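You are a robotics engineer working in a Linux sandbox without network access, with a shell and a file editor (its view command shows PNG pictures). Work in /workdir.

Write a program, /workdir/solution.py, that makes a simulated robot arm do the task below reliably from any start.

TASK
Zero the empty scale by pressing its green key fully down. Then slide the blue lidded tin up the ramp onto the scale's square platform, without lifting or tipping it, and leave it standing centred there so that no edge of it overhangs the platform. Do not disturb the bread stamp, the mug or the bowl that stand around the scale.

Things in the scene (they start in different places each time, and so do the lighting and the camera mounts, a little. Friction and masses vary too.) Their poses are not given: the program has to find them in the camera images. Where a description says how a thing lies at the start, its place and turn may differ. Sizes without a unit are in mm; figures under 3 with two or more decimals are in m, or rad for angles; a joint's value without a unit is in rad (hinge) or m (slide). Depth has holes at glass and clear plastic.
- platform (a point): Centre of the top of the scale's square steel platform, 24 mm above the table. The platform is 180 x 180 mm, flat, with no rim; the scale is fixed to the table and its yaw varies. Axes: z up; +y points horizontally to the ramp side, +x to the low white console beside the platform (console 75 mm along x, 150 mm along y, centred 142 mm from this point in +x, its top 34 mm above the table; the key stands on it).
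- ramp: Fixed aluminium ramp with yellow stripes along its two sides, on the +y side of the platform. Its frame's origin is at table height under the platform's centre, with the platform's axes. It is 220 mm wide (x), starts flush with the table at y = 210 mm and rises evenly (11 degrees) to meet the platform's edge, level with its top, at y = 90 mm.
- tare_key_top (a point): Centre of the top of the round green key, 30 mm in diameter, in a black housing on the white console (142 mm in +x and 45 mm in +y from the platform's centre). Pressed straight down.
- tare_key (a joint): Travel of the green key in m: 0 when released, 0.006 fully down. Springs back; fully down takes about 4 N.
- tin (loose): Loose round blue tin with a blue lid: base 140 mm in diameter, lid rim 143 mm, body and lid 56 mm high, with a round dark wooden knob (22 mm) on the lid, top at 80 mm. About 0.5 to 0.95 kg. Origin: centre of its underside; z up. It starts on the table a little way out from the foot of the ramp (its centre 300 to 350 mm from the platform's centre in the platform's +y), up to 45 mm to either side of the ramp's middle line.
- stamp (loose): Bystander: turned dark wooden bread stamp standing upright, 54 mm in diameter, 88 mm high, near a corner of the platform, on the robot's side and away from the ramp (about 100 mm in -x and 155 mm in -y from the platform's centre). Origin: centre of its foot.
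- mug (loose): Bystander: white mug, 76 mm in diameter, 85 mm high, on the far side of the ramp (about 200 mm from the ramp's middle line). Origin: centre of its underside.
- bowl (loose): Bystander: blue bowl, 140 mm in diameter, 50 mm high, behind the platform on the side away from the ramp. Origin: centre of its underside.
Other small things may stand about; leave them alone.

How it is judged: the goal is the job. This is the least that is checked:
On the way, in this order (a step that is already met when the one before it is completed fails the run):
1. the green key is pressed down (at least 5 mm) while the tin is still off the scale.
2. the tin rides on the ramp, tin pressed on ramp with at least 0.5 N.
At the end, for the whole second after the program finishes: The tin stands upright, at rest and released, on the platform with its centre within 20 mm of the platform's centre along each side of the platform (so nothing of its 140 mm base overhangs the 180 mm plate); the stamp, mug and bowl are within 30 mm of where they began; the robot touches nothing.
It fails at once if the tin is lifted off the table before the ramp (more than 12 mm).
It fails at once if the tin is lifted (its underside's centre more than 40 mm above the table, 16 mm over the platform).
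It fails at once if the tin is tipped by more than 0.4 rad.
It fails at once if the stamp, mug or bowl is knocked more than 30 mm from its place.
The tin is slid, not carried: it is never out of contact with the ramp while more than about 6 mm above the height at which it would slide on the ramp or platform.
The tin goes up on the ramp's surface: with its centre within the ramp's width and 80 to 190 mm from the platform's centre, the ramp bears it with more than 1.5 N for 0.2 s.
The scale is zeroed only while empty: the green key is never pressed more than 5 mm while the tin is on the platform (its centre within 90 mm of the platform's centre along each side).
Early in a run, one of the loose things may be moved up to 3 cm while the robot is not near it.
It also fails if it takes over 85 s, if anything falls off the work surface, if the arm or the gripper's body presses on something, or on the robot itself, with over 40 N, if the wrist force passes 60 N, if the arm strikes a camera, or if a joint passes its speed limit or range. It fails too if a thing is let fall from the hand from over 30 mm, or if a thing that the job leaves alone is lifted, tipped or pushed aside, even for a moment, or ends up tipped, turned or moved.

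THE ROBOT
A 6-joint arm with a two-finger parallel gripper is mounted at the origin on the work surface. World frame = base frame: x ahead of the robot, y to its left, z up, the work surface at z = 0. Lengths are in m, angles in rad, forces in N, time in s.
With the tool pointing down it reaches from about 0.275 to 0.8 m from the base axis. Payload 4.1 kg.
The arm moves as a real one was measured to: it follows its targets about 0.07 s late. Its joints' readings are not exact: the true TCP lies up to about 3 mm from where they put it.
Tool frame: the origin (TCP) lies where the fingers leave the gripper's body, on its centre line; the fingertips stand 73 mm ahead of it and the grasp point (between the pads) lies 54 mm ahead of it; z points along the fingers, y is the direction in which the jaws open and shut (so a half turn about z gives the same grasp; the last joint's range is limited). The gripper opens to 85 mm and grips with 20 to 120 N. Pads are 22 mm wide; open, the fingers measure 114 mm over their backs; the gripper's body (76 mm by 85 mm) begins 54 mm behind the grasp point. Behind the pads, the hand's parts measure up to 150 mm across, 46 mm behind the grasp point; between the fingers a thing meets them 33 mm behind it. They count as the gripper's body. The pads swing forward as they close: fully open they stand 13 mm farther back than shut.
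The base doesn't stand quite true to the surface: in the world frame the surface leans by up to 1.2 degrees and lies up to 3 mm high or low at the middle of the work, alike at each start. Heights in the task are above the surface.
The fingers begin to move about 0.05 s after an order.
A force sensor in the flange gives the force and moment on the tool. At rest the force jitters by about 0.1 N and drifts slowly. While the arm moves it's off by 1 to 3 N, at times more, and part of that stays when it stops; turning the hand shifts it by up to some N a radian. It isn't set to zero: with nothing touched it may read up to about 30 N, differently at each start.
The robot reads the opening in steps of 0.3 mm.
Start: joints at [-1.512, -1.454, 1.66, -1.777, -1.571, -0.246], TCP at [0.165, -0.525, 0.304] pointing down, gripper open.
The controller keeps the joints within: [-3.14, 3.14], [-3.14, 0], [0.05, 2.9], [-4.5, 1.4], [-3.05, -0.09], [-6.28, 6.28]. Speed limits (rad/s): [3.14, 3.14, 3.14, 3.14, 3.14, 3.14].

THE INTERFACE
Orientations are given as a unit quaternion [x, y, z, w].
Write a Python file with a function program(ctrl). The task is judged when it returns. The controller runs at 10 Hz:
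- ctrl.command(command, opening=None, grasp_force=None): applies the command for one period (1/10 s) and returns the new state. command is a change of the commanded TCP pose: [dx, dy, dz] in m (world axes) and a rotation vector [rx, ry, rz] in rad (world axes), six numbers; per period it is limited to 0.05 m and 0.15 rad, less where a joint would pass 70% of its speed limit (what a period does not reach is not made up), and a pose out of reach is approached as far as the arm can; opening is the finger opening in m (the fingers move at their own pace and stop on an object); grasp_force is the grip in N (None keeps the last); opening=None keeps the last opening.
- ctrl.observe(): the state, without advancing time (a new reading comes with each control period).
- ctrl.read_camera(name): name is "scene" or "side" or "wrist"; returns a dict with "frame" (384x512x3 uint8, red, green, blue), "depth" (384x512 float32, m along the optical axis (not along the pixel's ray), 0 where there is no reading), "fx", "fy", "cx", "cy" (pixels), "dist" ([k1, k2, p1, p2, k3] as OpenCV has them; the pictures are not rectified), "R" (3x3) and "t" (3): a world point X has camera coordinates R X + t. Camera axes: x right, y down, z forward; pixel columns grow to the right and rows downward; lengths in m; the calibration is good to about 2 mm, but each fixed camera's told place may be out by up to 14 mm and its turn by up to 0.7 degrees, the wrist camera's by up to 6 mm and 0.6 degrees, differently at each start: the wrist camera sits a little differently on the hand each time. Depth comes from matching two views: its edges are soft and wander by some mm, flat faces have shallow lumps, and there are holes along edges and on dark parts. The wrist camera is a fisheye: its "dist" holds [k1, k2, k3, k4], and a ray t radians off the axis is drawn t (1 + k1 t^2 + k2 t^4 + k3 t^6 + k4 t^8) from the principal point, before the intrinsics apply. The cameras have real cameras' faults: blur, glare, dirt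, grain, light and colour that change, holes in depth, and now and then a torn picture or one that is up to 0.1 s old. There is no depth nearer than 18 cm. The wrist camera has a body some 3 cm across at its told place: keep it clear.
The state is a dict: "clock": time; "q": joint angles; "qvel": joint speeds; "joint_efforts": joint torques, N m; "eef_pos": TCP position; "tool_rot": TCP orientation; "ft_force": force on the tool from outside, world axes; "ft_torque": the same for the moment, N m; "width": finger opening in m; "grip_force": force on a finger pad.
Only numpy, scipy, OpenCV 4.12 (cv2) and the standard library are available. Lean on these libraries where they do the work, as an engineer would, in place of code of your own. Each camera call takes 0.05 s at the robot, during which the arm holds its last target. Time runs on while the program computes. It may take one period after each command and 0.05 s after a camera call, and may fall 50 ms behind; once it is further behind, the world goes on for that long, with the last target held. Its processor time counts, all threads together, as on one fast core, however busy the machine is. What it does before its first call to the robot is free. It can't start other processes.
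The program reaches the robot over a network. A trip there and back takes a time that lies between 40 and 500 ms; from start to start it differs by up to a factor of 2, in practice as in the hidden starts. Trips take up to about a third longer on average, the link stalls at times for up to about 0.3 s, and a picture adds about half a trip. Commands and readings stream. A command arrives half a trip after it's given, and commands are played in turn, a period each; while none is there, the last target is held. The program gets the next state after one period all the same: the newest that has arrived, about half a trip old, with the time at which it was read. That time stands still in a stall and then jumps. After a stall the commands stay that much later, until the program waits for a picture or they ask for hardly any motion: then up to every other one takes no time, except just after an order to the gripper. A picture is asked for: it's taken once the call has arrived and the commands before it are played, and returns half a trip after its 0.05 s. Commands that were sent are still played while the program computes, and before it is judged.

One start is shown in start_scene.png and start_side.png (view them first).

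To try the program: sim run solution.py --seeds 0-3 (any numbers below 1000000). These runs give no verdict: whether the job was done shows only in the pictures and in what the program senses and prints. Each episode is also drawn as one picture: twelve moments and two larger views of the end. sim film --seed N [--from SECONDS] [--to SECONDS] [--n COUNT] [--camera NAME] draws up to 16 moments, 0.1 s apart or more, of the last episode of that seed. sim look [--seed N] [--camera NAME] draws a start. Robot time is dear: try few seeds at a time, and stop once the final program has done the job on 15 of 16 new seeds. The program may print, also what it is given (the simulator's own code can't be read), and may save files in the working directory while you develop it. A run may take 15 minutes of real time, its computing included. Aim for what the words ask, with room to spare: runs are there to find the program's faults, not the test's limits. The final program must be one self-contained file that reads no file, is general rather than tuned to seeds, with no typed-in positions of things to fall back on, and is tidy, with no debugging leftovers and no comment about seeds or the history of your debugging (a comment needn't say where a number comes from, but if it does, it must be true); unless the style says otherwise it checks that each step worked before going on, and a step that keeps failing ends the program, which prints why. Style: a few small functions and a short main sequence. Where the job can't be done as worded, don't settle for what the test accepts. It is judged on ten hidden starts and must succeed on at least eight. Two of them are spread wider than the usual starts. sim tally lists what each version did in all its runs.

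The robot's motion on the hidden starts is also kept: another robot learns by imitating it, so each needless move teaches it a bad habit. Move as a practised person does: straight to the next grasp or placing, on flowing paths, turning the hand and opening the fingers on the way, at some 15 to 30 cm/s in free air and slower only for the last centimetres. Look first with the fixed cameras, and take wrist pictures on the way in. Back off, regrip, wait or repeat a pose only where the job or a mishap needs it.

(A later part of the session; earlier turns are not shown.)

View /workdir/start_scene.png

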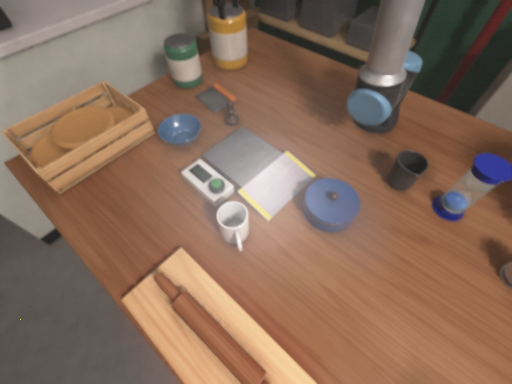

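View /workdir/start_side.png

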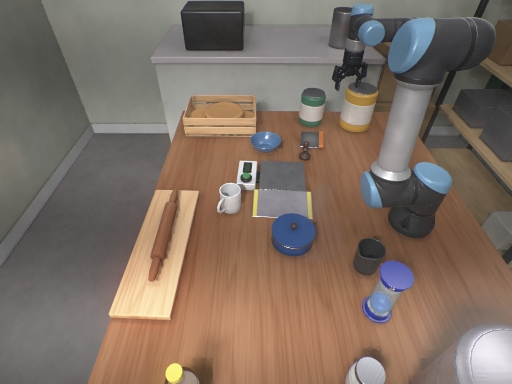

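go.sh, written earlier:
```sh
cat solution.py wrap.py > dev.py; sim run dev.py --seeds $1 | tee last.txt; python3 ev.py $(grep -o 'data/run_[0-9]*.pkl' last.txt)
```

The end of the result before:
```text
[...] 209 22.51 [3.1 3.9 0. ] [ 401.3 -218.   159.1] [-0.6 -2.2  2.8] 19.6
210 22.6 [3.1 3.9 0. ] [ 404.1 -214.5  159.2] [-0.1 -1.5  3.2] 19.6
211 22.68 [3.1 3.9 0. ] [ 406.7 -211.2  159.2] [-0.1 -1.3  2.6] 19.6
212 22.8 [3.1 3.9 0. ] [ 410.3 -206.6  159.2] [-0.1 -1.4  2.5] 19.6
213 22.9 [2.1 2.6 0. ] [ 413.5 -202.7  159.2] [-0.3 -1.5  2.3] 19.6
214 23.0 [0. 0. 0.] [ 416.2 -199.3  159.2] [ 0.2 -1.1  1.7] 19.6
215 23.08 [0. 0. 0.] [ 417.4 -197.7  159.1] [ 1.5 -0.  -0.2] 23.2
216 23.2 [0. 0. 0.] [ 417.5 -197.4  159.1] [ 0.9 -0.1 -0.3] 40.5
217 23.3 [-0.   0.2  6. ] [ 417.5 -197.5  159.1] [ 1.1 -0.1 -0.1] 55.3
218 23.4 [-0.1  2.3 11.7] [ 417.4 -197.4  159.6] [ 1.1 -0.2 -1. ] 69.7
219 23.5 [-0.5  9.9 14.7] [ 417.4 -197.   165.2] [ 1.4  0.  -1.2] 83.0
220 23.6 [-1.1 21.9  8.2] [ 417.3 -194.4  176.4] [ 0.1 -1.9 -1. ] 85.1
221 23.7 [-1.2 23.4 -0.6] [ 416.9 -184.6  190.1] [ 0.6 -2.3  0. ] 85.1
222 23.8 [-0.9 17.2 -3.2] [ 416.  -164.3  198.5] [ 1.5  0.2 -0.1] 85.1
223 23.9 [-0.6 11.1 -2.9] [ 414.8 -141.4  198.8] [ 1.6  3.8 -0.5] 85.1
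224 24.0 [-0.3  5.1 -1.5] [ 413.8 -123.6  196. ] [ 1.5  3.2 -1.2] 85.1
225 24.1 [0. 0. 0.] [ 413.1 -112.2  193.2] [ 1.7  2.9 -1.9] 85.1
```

```bash
cd /workdir; cat > t3.py <<'E'
import pickle,glob,numpy as np,solution as S
np.set_printoptions(precision=3,suppress=True)
class C:
    def __init__(s,c):s.c=c
    def read_camera(s,n):return s.c
ls=S.least_squares;last=[None]
def spy(*a,**k):
    last[0]=ls(*a,**k);return last[0]
S.least_squares=spy
q=lambda t:round(float(np.mean(abs(last[0].fun)<t)),2)
rng=np.random.default_rng(0)
for f in sorted(glob.glob('data/run*.pkl')):
    log,pics=pickle.load(open(f,'rb'));W=[c for n,i,c in pics if n=='wrist']
    v=S.look(C(pics[0][2]),'scene');s=S.fit_scale(v,S.search_scale(v));a=q(.006);t=S.find_tin(v,S.from_scale(s,S.TIN_ZONE_XY),.1);b=q(.5)
    v=S.look(C(W[0]),'wrist');sw=S.fit_scale(v,s);c=q(.006)
    sp=np.abs(np.array([S.fit_scale(v,s+rng.uniform(-1,1,3)*[.02,.02,.06]) for _ in range(12)])-sw).max(0)
    v=S.look(C(W[2 if len(W) in(5,6) else 1]),'wrist');tw=S.find_tin(v,t,.06);d=q(.5)
    tp=np.abs(np.array([S.find_tin(v,t+rng.uniform(-1,1,2)*.045,.06) for _ in range(12)])-tw).max(0)
    v=S.look(C(W[-1]),'wrist');S.find_tin(v,sw[:2],.06);e=q(.5);S.fit_scale(v,sw);g=q(.006)
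    print(f,a,b,c,d,e,g,'spread',sp*1e3,tp*1e3,'wrist-scene',(sw-s)*1e3,(tw-t)*1e3)
E
python3 t3.py; sed -n '1,45p;215,400p' solution.py; awk 'length>104' solution.py
```

```text
data/run_408672.pkl 0.92 0.95 0.93 0.99 0.99 0.88 spread [0.244 0.295 3.244] [0.025 0.058] wrist-scene [ 7.285 -2.422 12.297] [10.132  0.361]
data/run_423751.pkl 0.93 0.95 0.94 0.99 0.98 0.9 spread [0.587 0.305 2.15 ] [0.001 0.   ] wrist-scene [0.724 4.003 9.155] [1.964 4.661]
data/run_446590.pkl 0.93 0.95 0.94 0.99 0.98 0.9 spread [0.485 0.34  3.662] [0. 0.] wrist-scene [ 8.529  5.707 14.365] [7.885 4.957]
data/run_460086.pkl 0.93 0.95 0.93 0.99 0.98 0.89 spread [0.413 0.407 5.293] [0. 0.] wrist-scene [-0.307 -1.63  -4.743] [ 3.336 -0.785]
data/run_463182.pkl 0.93 0.95 0.94 0.99 0.99 0.9 spread [0.352 0.257 4.669] [0. 0.] wrist-scene [ 4.303 -3.648 -2.145] [ 5.581 -5.003]
data/run_484843.pkl 0.92 0.95 0.94 0.99 0.98 0.88 spread [0.408 0.241 1.74 ] [0.012 0.005] wrist-scene [-5.453  0.711 -0.952] [-2.181  0.682]
"""Zero the scale with its green key, then push the tin up the ramp to the platform's centre.

The scale and the tin are found by their shapes in the depth pictures: roughly with a fixed
camera, then closely with the wrist camera on the way in. The shut fingers press the key; the
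open fingers cradle the tin's wall at two points, so that it cannot slip away sideways.
A scale pose is (x, y, yaw) of the platform; a table is (a, b, c) of the plane z = a x + b y + c.
"""
from collections import namedtuple

import cv2
import numpy as np
from scipy.interpolate import BSpline
from scipy.optimize import least_squares
from scipy.spatial.transform import Rotation
from scipy.special import expit

# The things (m): places are in the platform's frame, heights above the table.
PLATFORM_HALF, PLATFORM_TOP = 0.090, 0.024
RAMP_HALF, RAMP_FOOT = 0.110, 0.210
CONSOLE_X, CONSOLE_HALF, CONSOLE_TOP = 0.142, (0.0375, 0.075), 0.034
KEY_XY, KEY_TOP, KEY_TRAVEL, KEY_FORCE = (0.142, 0.045), 0.056, 0.006, 4.0
TIN_RADIUS, LID_RADIUS, LID_TOP = 0.070, 0.0715, 0.056
TIN_ZONE_XY, TIN_ZONE_RADIUS = (0.0, 0.325), 0.100

# The hand (m): fingertips ahead of the TCP, full opening, half a pad's width.
TIP_SHUT, TIP_OPEN, OPENING, PAD_HALF = 0.073, 0.060, 0.085, 0.011
# From the open fingertips to the centre of the tin they cradle; it seats some 3 mm deep.
REACH = np.sqrt(TIN_RADIUS ** 2 - (OPENING / 2) ** 2) - 0.003

# The motion (m, rad, s, N).
PERIOD, ACCELERATION = 0.1, 0.6
AIR_SPEED, PUSH_SPEED, PRESS_SPEED = 0.28, 0.10, 0.013
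TRAVEL_HEIGHT = 0.140       # of the fingertips: clears mug and stamp, and gives wrist depth
PUSH_HEIGHT = 0.035         # of the fingertips on the tin's wall
PUSH_RISE = 0.013           # less than the tin rises, so that the pads never drag it upwards
PUSH_LEAN = np.radians(20)  # keeps the knuckles off the lid when the tin tilts on the ramp
PRESS_LEAD = 0.003          # bounds the force even against something rigid
BLOCKED_FORCE = 25.0
CENTRED = 0.012             # off the platform's centre; the base would overhang at 0.020
TRIES = 3
UP = np.array([0.0, 0.0, 1.0])

View = namedtuple("View", "xy height rgb table")


# ---------------------------------------------------------------- moving

def curve(*points):
    """A smooth path from the first point to the last that rounds the corners between."""
    degree = min(2, len(points) - 1)
    knots = np.r_[[0] * degree, np.linspace(0, 1, len(points) - degree + 1), [1] * degree]
    return BSpline(knots, np.array(points), degree)(np.linspace(0, 1, 100))


def hand_rot(heading, lean=0.0):
    """Fingers down and leaning towards a horizontal unit heading, with the camera in front."""
    ahead = np.r_[heading, 0.0]
    x = np.cos(lean) * ahead + np.sin(lean) * UP
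    z = np.sin(lean) * ahead - np.cos(lean) * UP
    return Rotation.from_matrix(np.c_[x, np.cross(z, x), z])


class Arm:
    """Keeps the commanded TCP pose and the newest state."""

    def __init__(self, ctrl):
        self.ctrl, self.state, self.speed = ctrl, ctrl.observe(), 0.0
        self.pos = np.array(self.state["eef_pos"])
        self.rot = Rotation.from_quat(self.state["tool_rot"])

    def step(self, pos, rot, opening=None, grasp_force=None):
        change = np.r_[pos - self.pos, (rot * self.rot.inv()).as_rotvec()]
        self.state = self.ctrl.command(change, opening, grasp_force)
        self.pos, self.rot, self.speed = pos, rot, np.linalg.norm(change[:3]) / PERIOD

    def hold(self, periods=1, opening=None, grasp_force=None):
        for _ in range(periods):
            self.step(self.pos, self.rot, opening, grasp_force)

    def follow(self, path, rot=None, speed=AIR_SPEED, arrive=0.0, opening=None, limit=np.inf):
        """Run along a path, turning on the way; False if a force beyond the limit stopped it."""
        along = np.r_[0, np.cumsum(np.linalg.norm(np.diff(path, axis=0), axis=1))]
        start, rest = self.rot, np.array(self.state["ft_force"])
        turn = np.zeros(3) if rot is None else (rot * start.inv()).as_rotvec()
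        done, gain = 0.0, ACCELERATION * PERIOD
        while done < along[-1]:
            if np.linalg.norm(self.state["ft_force"] - rest) > limit:
                return False
            brake = np.sqrt((arrive + gain / 2) ** 2 + 2 * ACCELERATION * (along[-1] - done)) - gain / 2
            done = min(along[-1], done + PERIOD * min(speed, self.speed + gain, brake))
            pos = np.array([np.interp(done, along, axis) for axis in path.T])
            share = done / along[-1]
            self.step(pos, Rotation.from_rotvec(turn * share ** 2 * (3 - 2 * share)) * start, opening)
        return True


# ---------------------------------------------------------------- the key

def go_above_key(arm, scale, table):
    hover = above(table, from_scale(scale, KEY_XY), TRAVEL_HEIGHT + TIP_SHUT)
    bend = np.r_[0.25 * arm.pos[:2] + 0.75 * hover[:2], max(arm.pos[2], hover[2])]
    arm.follow(curve(arm.pos, bend, hover), hand_rot(rot2(scale[2]) @ [0, -1]), opening=0.0)
    arm.hold()


def press_down(arm, lowest):
    """Press down to a hard stop; return the TCP's height there and the springy stroke before it.

    Readings come late, so the target leads the last one only a little, and less as the load grows.
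    """
    start, heights, forces, load = arm.pos[2], [], [], [0.0]
    for _ in range(100):
        height = min(arm.state["eef_pos"][2], start)
        if height < start:
            heights.append(height)
            forces.append(arm.state["ft_force"][2])
            load = np.array(forces) - np.median(forces[:3])
        if load[-1] > KEY_FORCE + 3:
            return height, heights[np.flatnonzero(load < 1.0)[-1]] - height
        if height < lowest:
            break
        lead = np.interp(load[-1], [KEY_FORCE / 2, KEY_FORCE], [PRESS_LEAD, PRESS_LEAD / 2])
        drop = np.clip(arm.pos[2] - height + lead, 0, PRESS_SPEED * PERIOD * lead / PRESS_LEAD)
        arm.step(arm.pos - drop * UP, arm.rot)
    return arm.pos[2], 0.0


def zero_scale(arm, scale, table):
    """Press the key fully down; return the scale pose and the table, levelled by the touch."""
    go_above_key(arm, scale, table)
    scale, table = retry(sight_scale, arm.ctrl, scale)
    top = above(table, from_scale(scale, KEY_XY), KEY_TOP + TIP_SHUT)
    arm.follow(curve(arm.pos, top + 0.04 * UP, top + 0.009 * UP), arrive=PRESS_SPEED)
    bottom, stroke = press_down(arm, top[2] - KEY_TRAVEL - 0.015)
    if stroke < 0.6 * KEY_TRAVEL:
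        arm.follow(curve(arm.pos, top + 0.04 * UP))
        raise Failure("the key was not felt to go fully down")
    return scale, table + (bottom + KEY_TRAVEL - top[2]) * UP


# ---------------------------------------------------------------- the tin

def push_heading(tin, scale):
    """Towards the platform's centre, or along the ramp when the tin is already up."""
    local = to_scale(scale, tin)
    if local[1] < PLATFORM_HALF:
        local = np.array([0.0, 1.0])
    return rot2(scale[2]) @ -local / np.linalg.norm(local)


def behind(tin, heading, scale, table, gap=0.0, height=None):
    """The TCP with the open fingertips a gap behind the tin, at pushing height or a given one."""
    tips = tin - (REACH + gap) * heading
    if height is None:
        height = PUSH_HEIGHT + min(deck_height(to_scale(scale, tin)[1] + TIN_RADIUS), PUSH_RISE)
    return above(table, tips, height) - hand_rot(heading, PUSH_LEAN).apply([PAD_HALF, 0, TIP_OPEN])


def go_behind_tin(arm, tin, scale, table):
    """Rise first, then cross to where the wrist camera looks down on the tin."""
    heading = push_heading(tin, scale)
    hover = behind(tin, heading, scale, table, 0.04, TRAVEL_HEIGHT)
    top = np.r_[arm.pos[:2], hover[2] + 0.015]
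    arm.follow(curve(arm.pos, top, 0.75 * top + 0.25 * hover, hover),
               hand_rot(heading, PUSH_LEAN), opening=OPENING)
    arm.hold()


def push_tin(arm, tin, scale, table):
    """Sweep down behind the tin, push it to the platform's centre and draw back; return its place."""
    heading = push_heading(tin, scale)
    sweep = curve(arm.pos, *(behind(tin, heading, scale, table, gap) for gap in (0.04, 0.015)))
    push = np.array([behind(place, heading, scale, table) for place in np.linspace(tin, scale[:2], 60)])
    if arm.follow(sweep, hand_rot(heading, PUSH_LEAN), arrive=PUSH_SPEED, limit=BLOCKED_FORCE):
        arm.follow(np.vstack([arm.pos, push]), speed=PUSH_SPEED, limit=BLOCKED_FORCE)
        tin = scale[:2] + (arm.pos - push[-1])[:2]
    hover = behind(tin, heading, scale, table, 0.025, TRAVEL_HEIGHT)
    arm.follow(curve(arm.pos, np.r_[hover[:2], arm.pos[2]], hover))
    arm.hold()
    return tin


def drag_tin(arm, tin, scale, table):
    """Slide the tin over the flat platform to its centre by the knob; return its place."""
    hover, lean = arm.pos, arm.rot
    grip = above(table, tin, PLATFORM_TOP + LID_TOP + 0.007 + TIP_SHUT)
    goal = above(table, scale[:2], PLATFORM_TOP + LID_TOP + 0.007 + TIP_SHUT)
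    arm.follow(curve(hover, grip + 0.06 * UP, grip), hand_rot(push_heading(tin, scale)), opening=0.05)
    arm.hold(6, opening=0.0, grasp_force=30)
    if arm.state["width"] > 0.01:
        arm.follow(curve(grip, goal), speed=0.05, limit=BLOCKED_FORCE)
    arm.hold(3, opening=OPENING)
    arm.follow(curve(arm.pos, arm.pos + 0.06 * UP, hover), lean)
    arm.hold()
    return scale[:2]


def centre_tin(arm, tin, scale, table):
    """Move the tin until it is seen centred on the platform; return how far off it stands."""
    go_behind_tin(arm, tin, scale, table)
    for moves in range(TRIES + 1):
        tin, scale = retry(sight_tin, arm.ctrl, tin, scale)
        off = np.abs(to_scale(scale, tin)).max()
        if off < CENTRED:
            return off
        if moves < TRIES:
            move = drag_tin if off < TIN_RADIUS else push_tin
            tin = move(arm, tin, scale, table)
    raise Failure(f"the tin still stands {off * 1000:.0f} mm from the platform's centre")


def program(ctrl):
    arm = Arm(ctrl)
    try:
        scale, tin, table = retry(survey, ctrl)
        scale, table = retry(zero_scale, arm, scale, table)
        off = centre_tin(arm, tin, scale, table)
        print(f"Done: the scale is zeroed and the tin stands {off * 1000:.0f} mm from its centre.")
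    except Failure as why:
        print(f"Stopped: {why}.")
```

```bash
cd /workdir; sed -i 's/if stroke < 0.6 \* KEY_TRAVEL:/if stroke < KEY_TRAVEL \/ 2:/; s/so that the pads never drag it upwards/so that the pads do not lift it/' solution.py; sim run solution.py --seeds 100-105
```

```text
seed 100: ran (14.73 s, 0.38 s of it while the program computed)
  peaks (forces smoothed over 0.04 s; joint_speed as a share of its limit): {'wrist_N': 16.77, 'joint_speed': 0.25}
  printed:
    Done: the scale is zeroed and the tin stands 4 mm from its centre.
seed 101: ran (15.29 s, 0.33 s of it while the program computed)
  peaks (forces smoothed over 0.04 s; joint_speed as a share of its limit): {'wrist_N': 21.46, 'joint_speed': 0.27}
  printed:
    Done: the scale is zeroed and the tin stands 1 mm from its centre.
seed 102: ran (14.17 s, 0.28 s of it while the program computed)
  peaks (forces smoothed over 0.04 s; joint_speed as a share of its limit): {'wrist_N': 19.12, 'joint_speed': 0.26}
  printed:
    Done: the scale is zeroed and the tin stands 5 mm from its centre.
seed 103: ran (14.67 s, 0.31 s of it while the program computed)
  peaks (forces smoothed over 0.04 s; joint_speed as a share of its limit): {'wrist_N': 19.72, 'joint_speed': 0.25}
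  printed:
    Done: the scale is zeroed and the tin stands 3 mm from its centre.
seed 104: ran (14.17 s, 0.23 s of it while the program computed)
  peaks (forces smoothed over 0.04 s; joint_speed as a share of its limit): {'wrist_N': 17.28, 'joint_speed': 0.26}
  printed:
    Done: the scale is zeroed and the tin stands 1 mm from its centre.
seed 105: ran (15.37 s, 0.3 s of it while the program computed)
  peaks (forces smoothed over 0.04 s; joint_speed as a share of its limit): {'wrist_N': 19.36, 'joint_speed': 0.23}
  printed:
    Done: the scale is zeroed and the tin stands 4 mm from its centre.
seed 100 drawn, picture: /workdir/pics/film_19_100.png
seed 101 drawn, picture: /workdir/pics/film_19_101.png
seed 102 drawn, picture: /workdir/pics/film_19_102.png
seed 103 drawn, picture: /workdir/pics/film_19_103.png
seed 104 drawn, picture: /workdir/pics/film_19_104.png
seed 105 drawn, picture: /workdir/pics/film_19_105.png
6 run
```

```bash
cd /workdir; cat > mont.py <<'E'
import sys,cv2,numpy as np
T=[]
for f in sys.argv[1:]:
    im=cv2.imread(f)
    a=cv2.resize(im[0:225,0:300],(400,300));b=cv2.resize(im[450:675,900:1200],(400,300));c=im[710:1010,160:460]
    t=np.hstack([a,b,c]);cv2.putText(t,f[-7:-4],(300,20),0,.7,(0,255,0),2);T.append(t)
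if len(T)%2:T.append(T[0]*0)
cv2.imwrite('m.png',np.vstack([np.hstack(T[i:i+2]) for i in range(0,len(T),2)]))
E
python3 mont.py pics/film_19_10*.png
```

View /workdir/m.png

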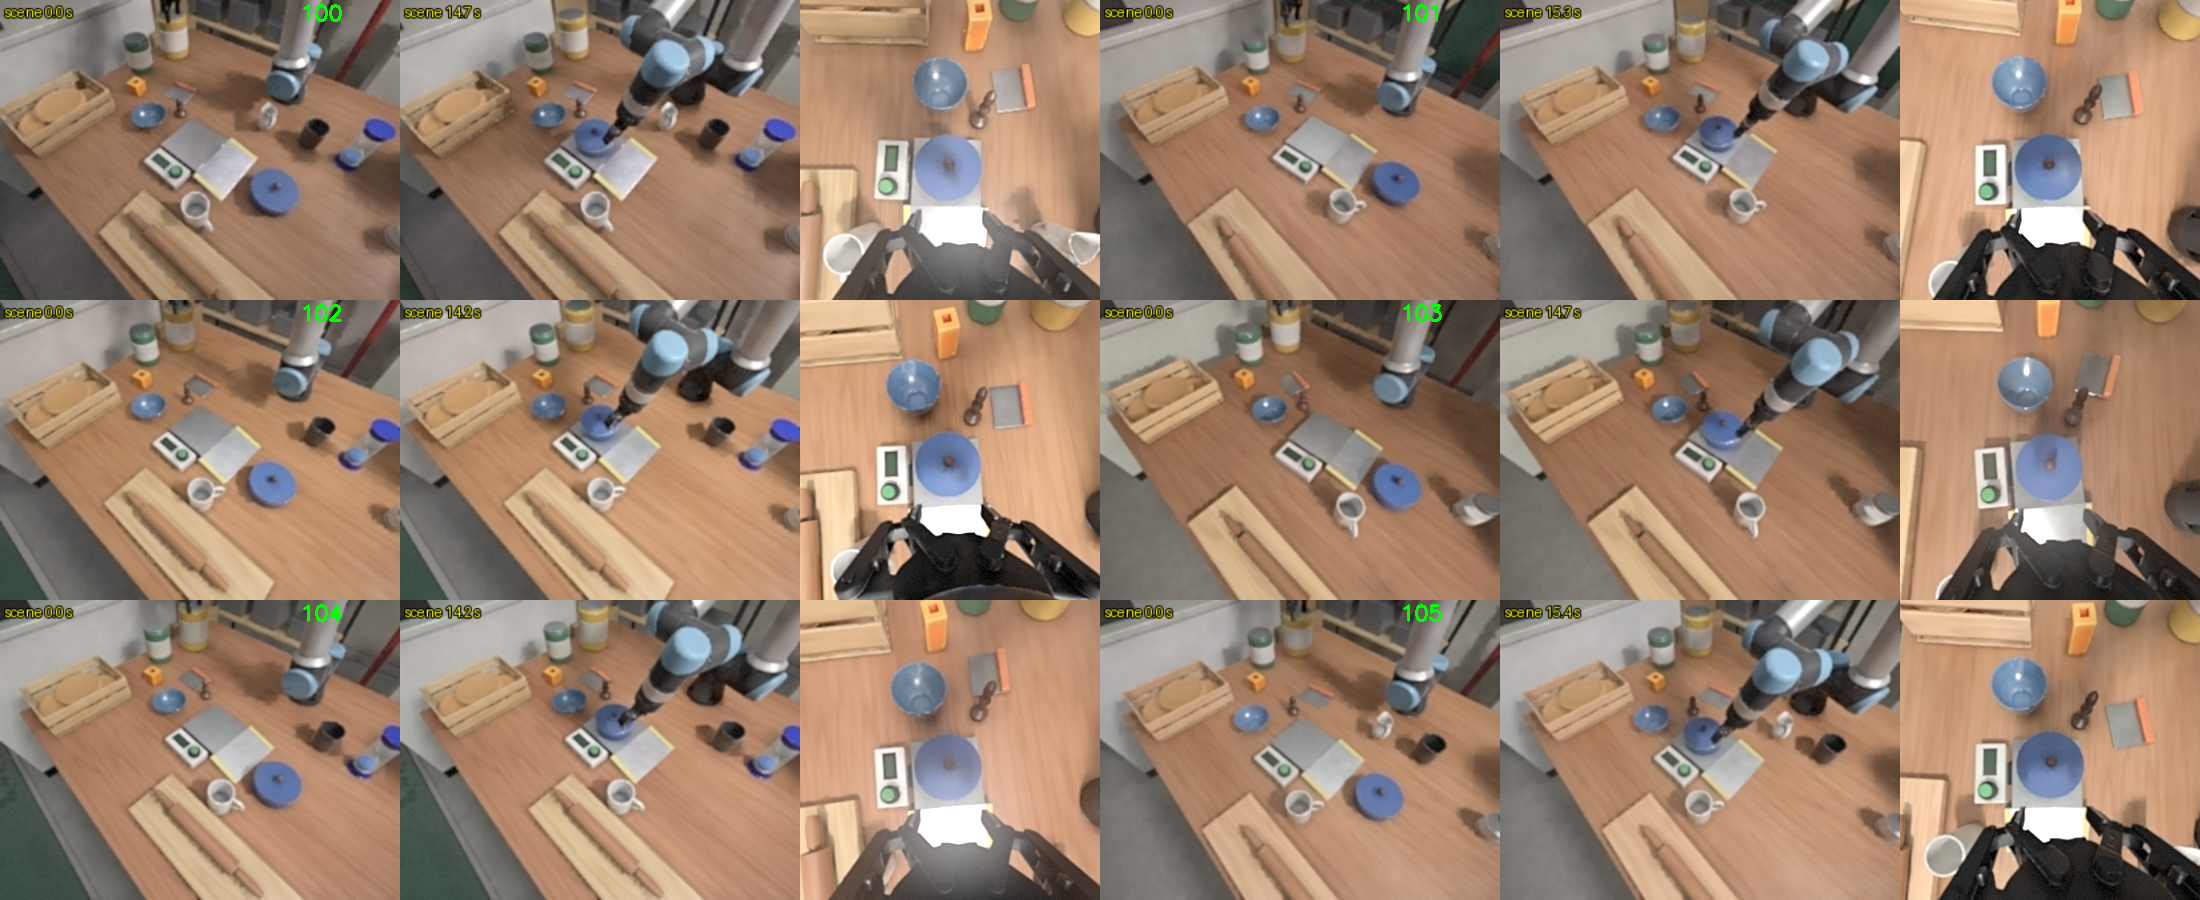

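```bash
cd /workdir; (sim run solution.py --seeds 106-110; sim run solution.py --seeds 111-115) | grep -v -e drawn -e printed; python3 mont.py $(ls pics/film_*_10[6-9].png pics/film_*_11[0-5].png)
```

View /workdir/m.png

```text
seed 106: ran (15.45 s, 0.59 s of it while the program computed)
  peaks (forces smoothed over 0.04 s; joint_speed as a share of its limit): {'wrist_N': 17.12, 'joint_speed': 0.26}
    Done: the scale is zeroed and the tin stands 1 mm from its centre.
seed 107: ran (14.68 s, 0.63 s of it while the program computed)
  peaks (forces smoothed over 0.04 s; joint_speed as a share of its limit): {'wrist_N': 15.56, 'joint_speed': 0.22}
    Done: the scale is zeroed and the tin stands 3 mm from its centre.
seed 108: ran (14.94 s, 0.52 s of it while the program computed)
  peaks (forces smoothed over 0.04 s; joint_speed as a share of its limit): {'wrist_N': 19.57, 'joint_speed': 0.25}
    Done: the scale is zeroed and the tin stands 4 mm from its centre.
seed 109: ran (14.96 s, 0.21 s of it while the program computed)
  peaks (forces smoothed over 0.04 s; joint_speed as a share of its limit): {'wrist_N': 11.39, 'joint_speed': 0.25}
    Done: the scale is zeroed and the tin stands 6 mm from its centre.
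seed 110: ran (15.17 s, 0.34 s of it while the program computed)
  peaks (forces smoothed over 0.04 s; joint_speed as a share of its limit): {'wrist_N': 16.69, 'joint_speed': 0.24}
    Done: the scale is zeroed and the tin stands 2 mm from its centre.
5 run
seed 111: ran (14.19 s, 0.28 s of it while the program computed)
  peaks (forces smoothed over 0.04 s; joint_speed as a share of its limit): {'wrist_N': 18.1, 'joint_speed': 0.23}
    Done: the scale is zeroed and the tin stands 1 mm from its centre.
seed 112: ran (15.26 s, 0.55 s of it while the program computed)
  peaks (forces smoothed over 0.04 s; joint_speed as a share of its limit): {'wrist_N': 21.95, 'joint_speed': 0.24}
    Done: the scale is zeroed and the tin stands 4 mm from its centre.
seed 113: ran (15.28 s, 0.38 s of it while the program computed)
  peaks (forces smoothed over 0.04 s; joint_speed as a share of its limit): {'wrist_N': 15.67, 'joint_speed': 0.25}
    Done: the scale is zeroed and the tin stands 8 mm from its centre.
seed 114: ran (14.71 s, 0.36 s of it while the program computed)
  peaks (forces smoothed over 0.04 s; joint_speed as a share of its limit): {'wrist_N': 18.57, 'joint_speed': 0.28}
    Done: the scale is zeroed and the tin stands 1 mm from its centre.
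seed 115: ran (14.3 s, 0.4 s of it while the program computed)
  peaks (forces smoothed over 0.04 s; joint_speed as a share of its limit): {'wrist_N': 18.7, 'joint_speed': 0.25}
    Done: the scale is zeroed and the tin stands 5 mm from its centre.
5 run
```

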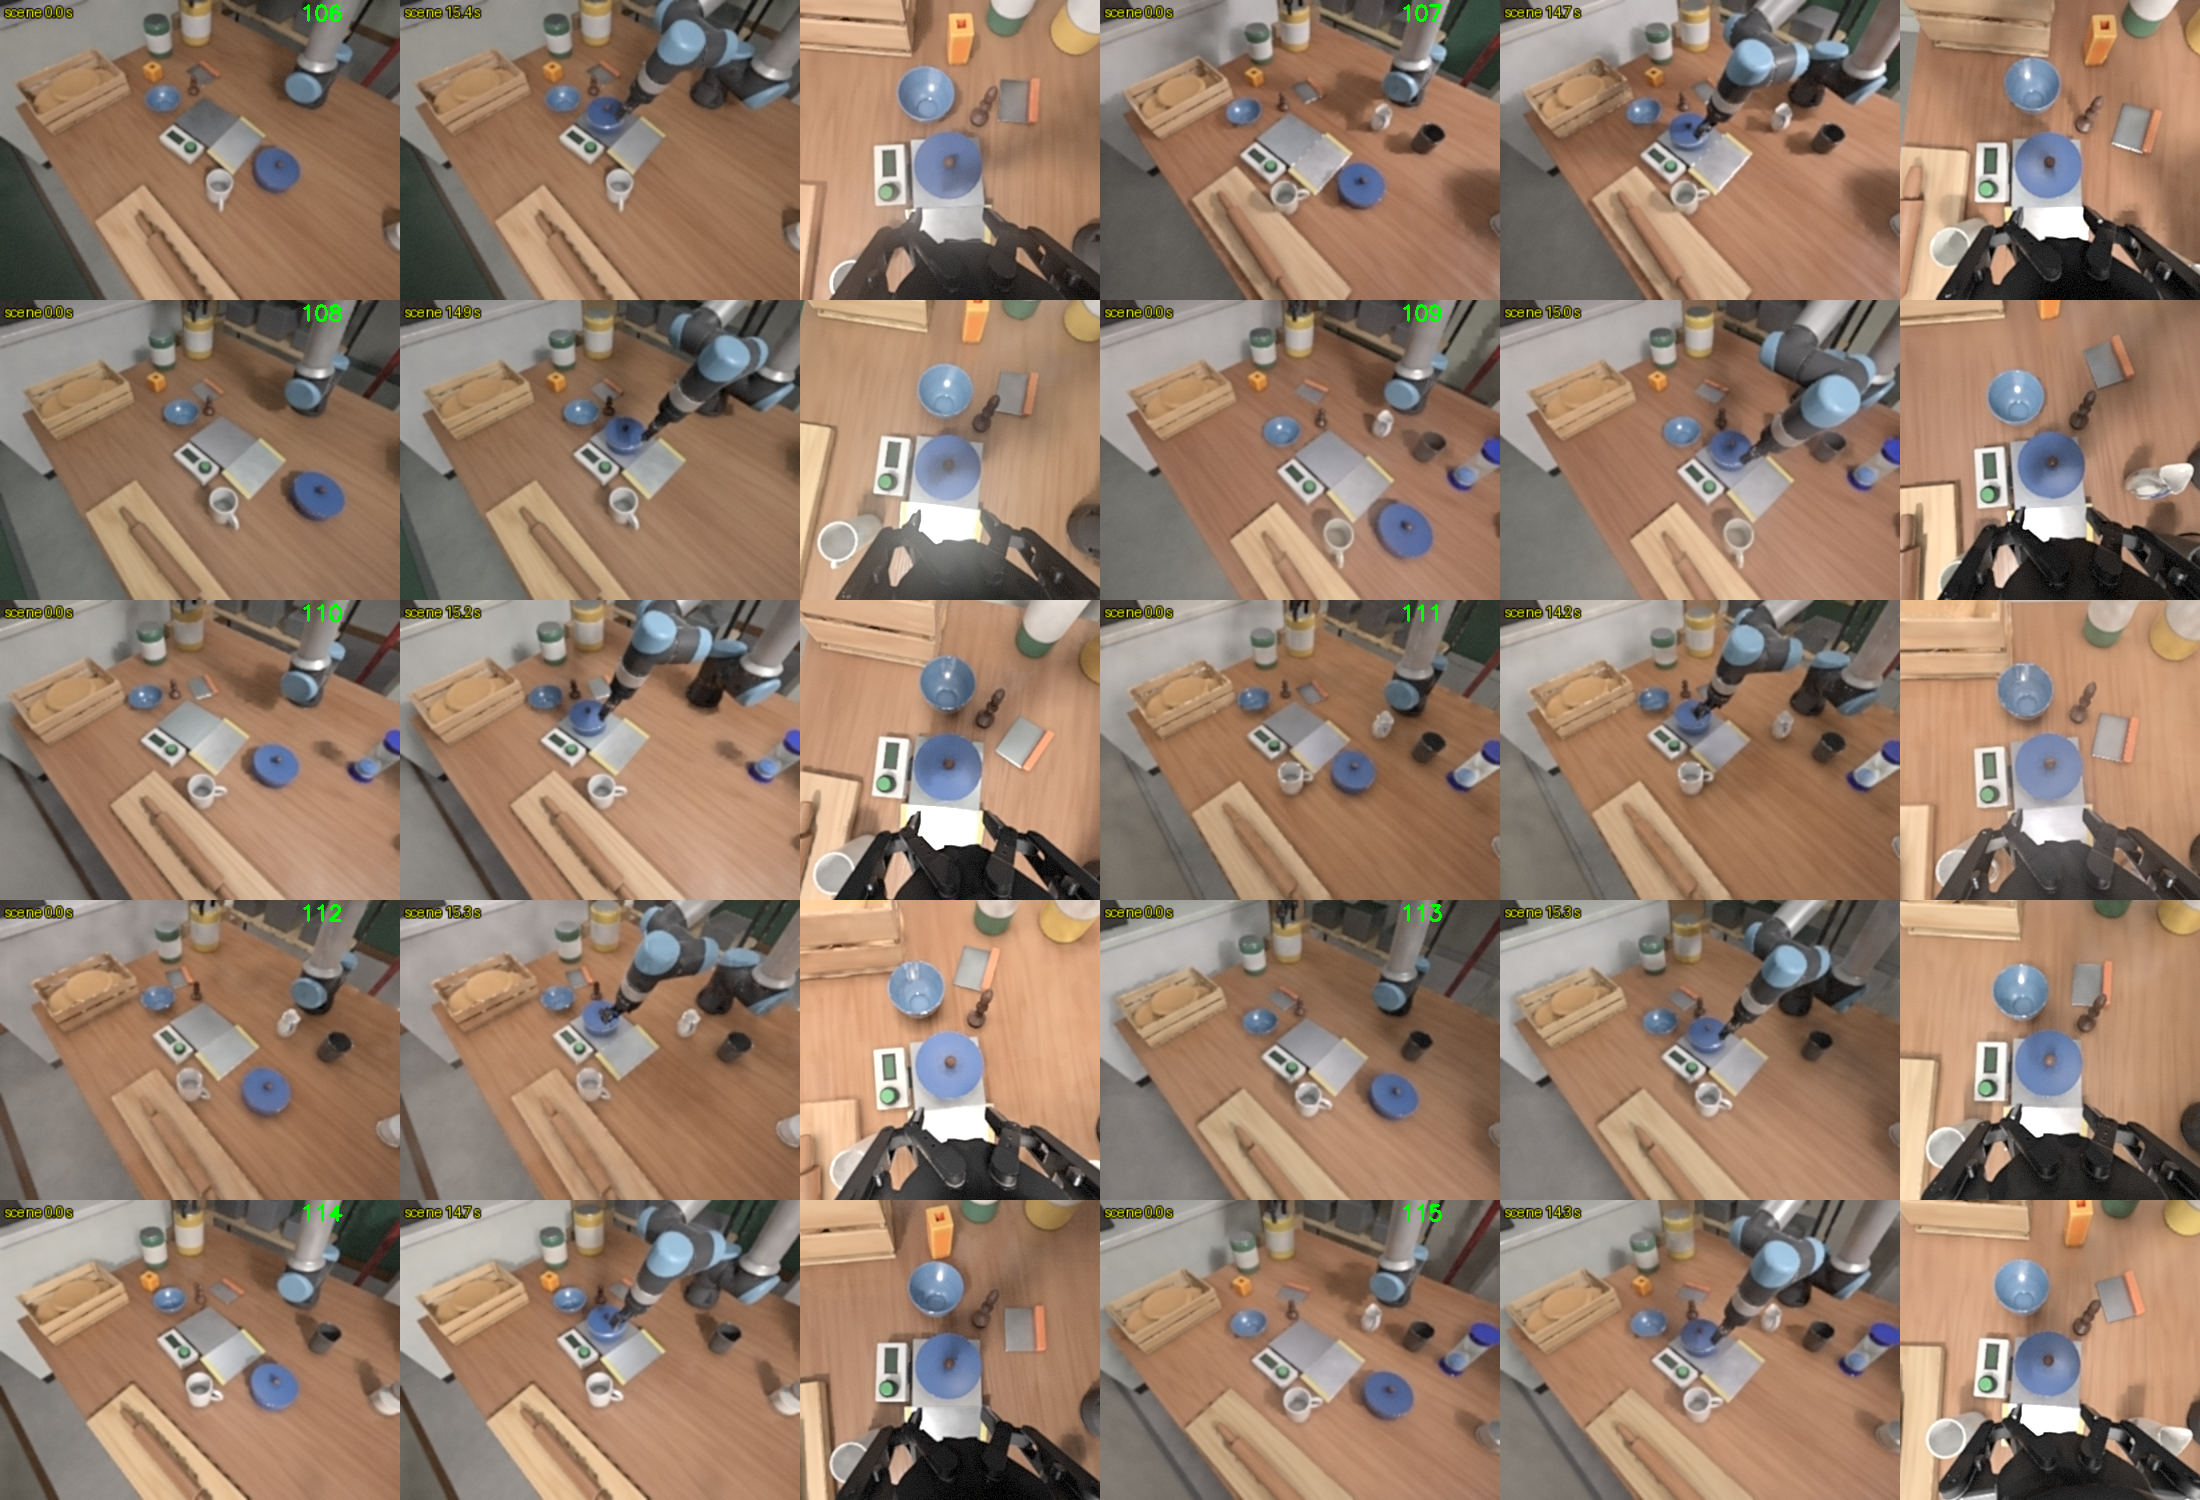

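```bash
cd /workdir; sim tally; rm -rf act0.py cap.py dev.py ev.py explore.py fault.py go.sh h.png inject.py last.txt m.png mont.py o.png see0.py show.py t1.py t2.py t3.py v2.py viz.py w.png wrap.py data __pycache__; ls
```

```text
version 1, cap.py: 6 runs, on seeds 0-5; peak wrist force 0 N, highest fall 0 mm, largest shift of a thing to be left alone 0 mm
version 2, explore.py: 1 runs, on seeds 0; peak wrist force 23 N, highest fall 0 mm, largest shift of a thing to be left alone 0 mm
version 3, dev.py: 4 runs, on seeds 1-4; peak wrist force 18 N, highest fall 0 mm, largest shift of a thing to be left alone 0 mm
version 4, fault.py: 1 runs, on seeds 5; peak wrist force 61 N, highest fall 0 mm, largest shift of a thing to be left alone 0 mm
version 5, fault.py: 1 runs, on seeds 5; peak wrist force 39 N, highest fall 0 mm, largest shift of a thing to be left alone 0 mm
version 6, solution.py as it stands: 16 runs, on seeds 100-115; peak wrist force 22 N, highest fall 0 mm, largest shift of a thing to be left alone 0 mm
pics
solution.py
start_scene.png
start_side.png
```

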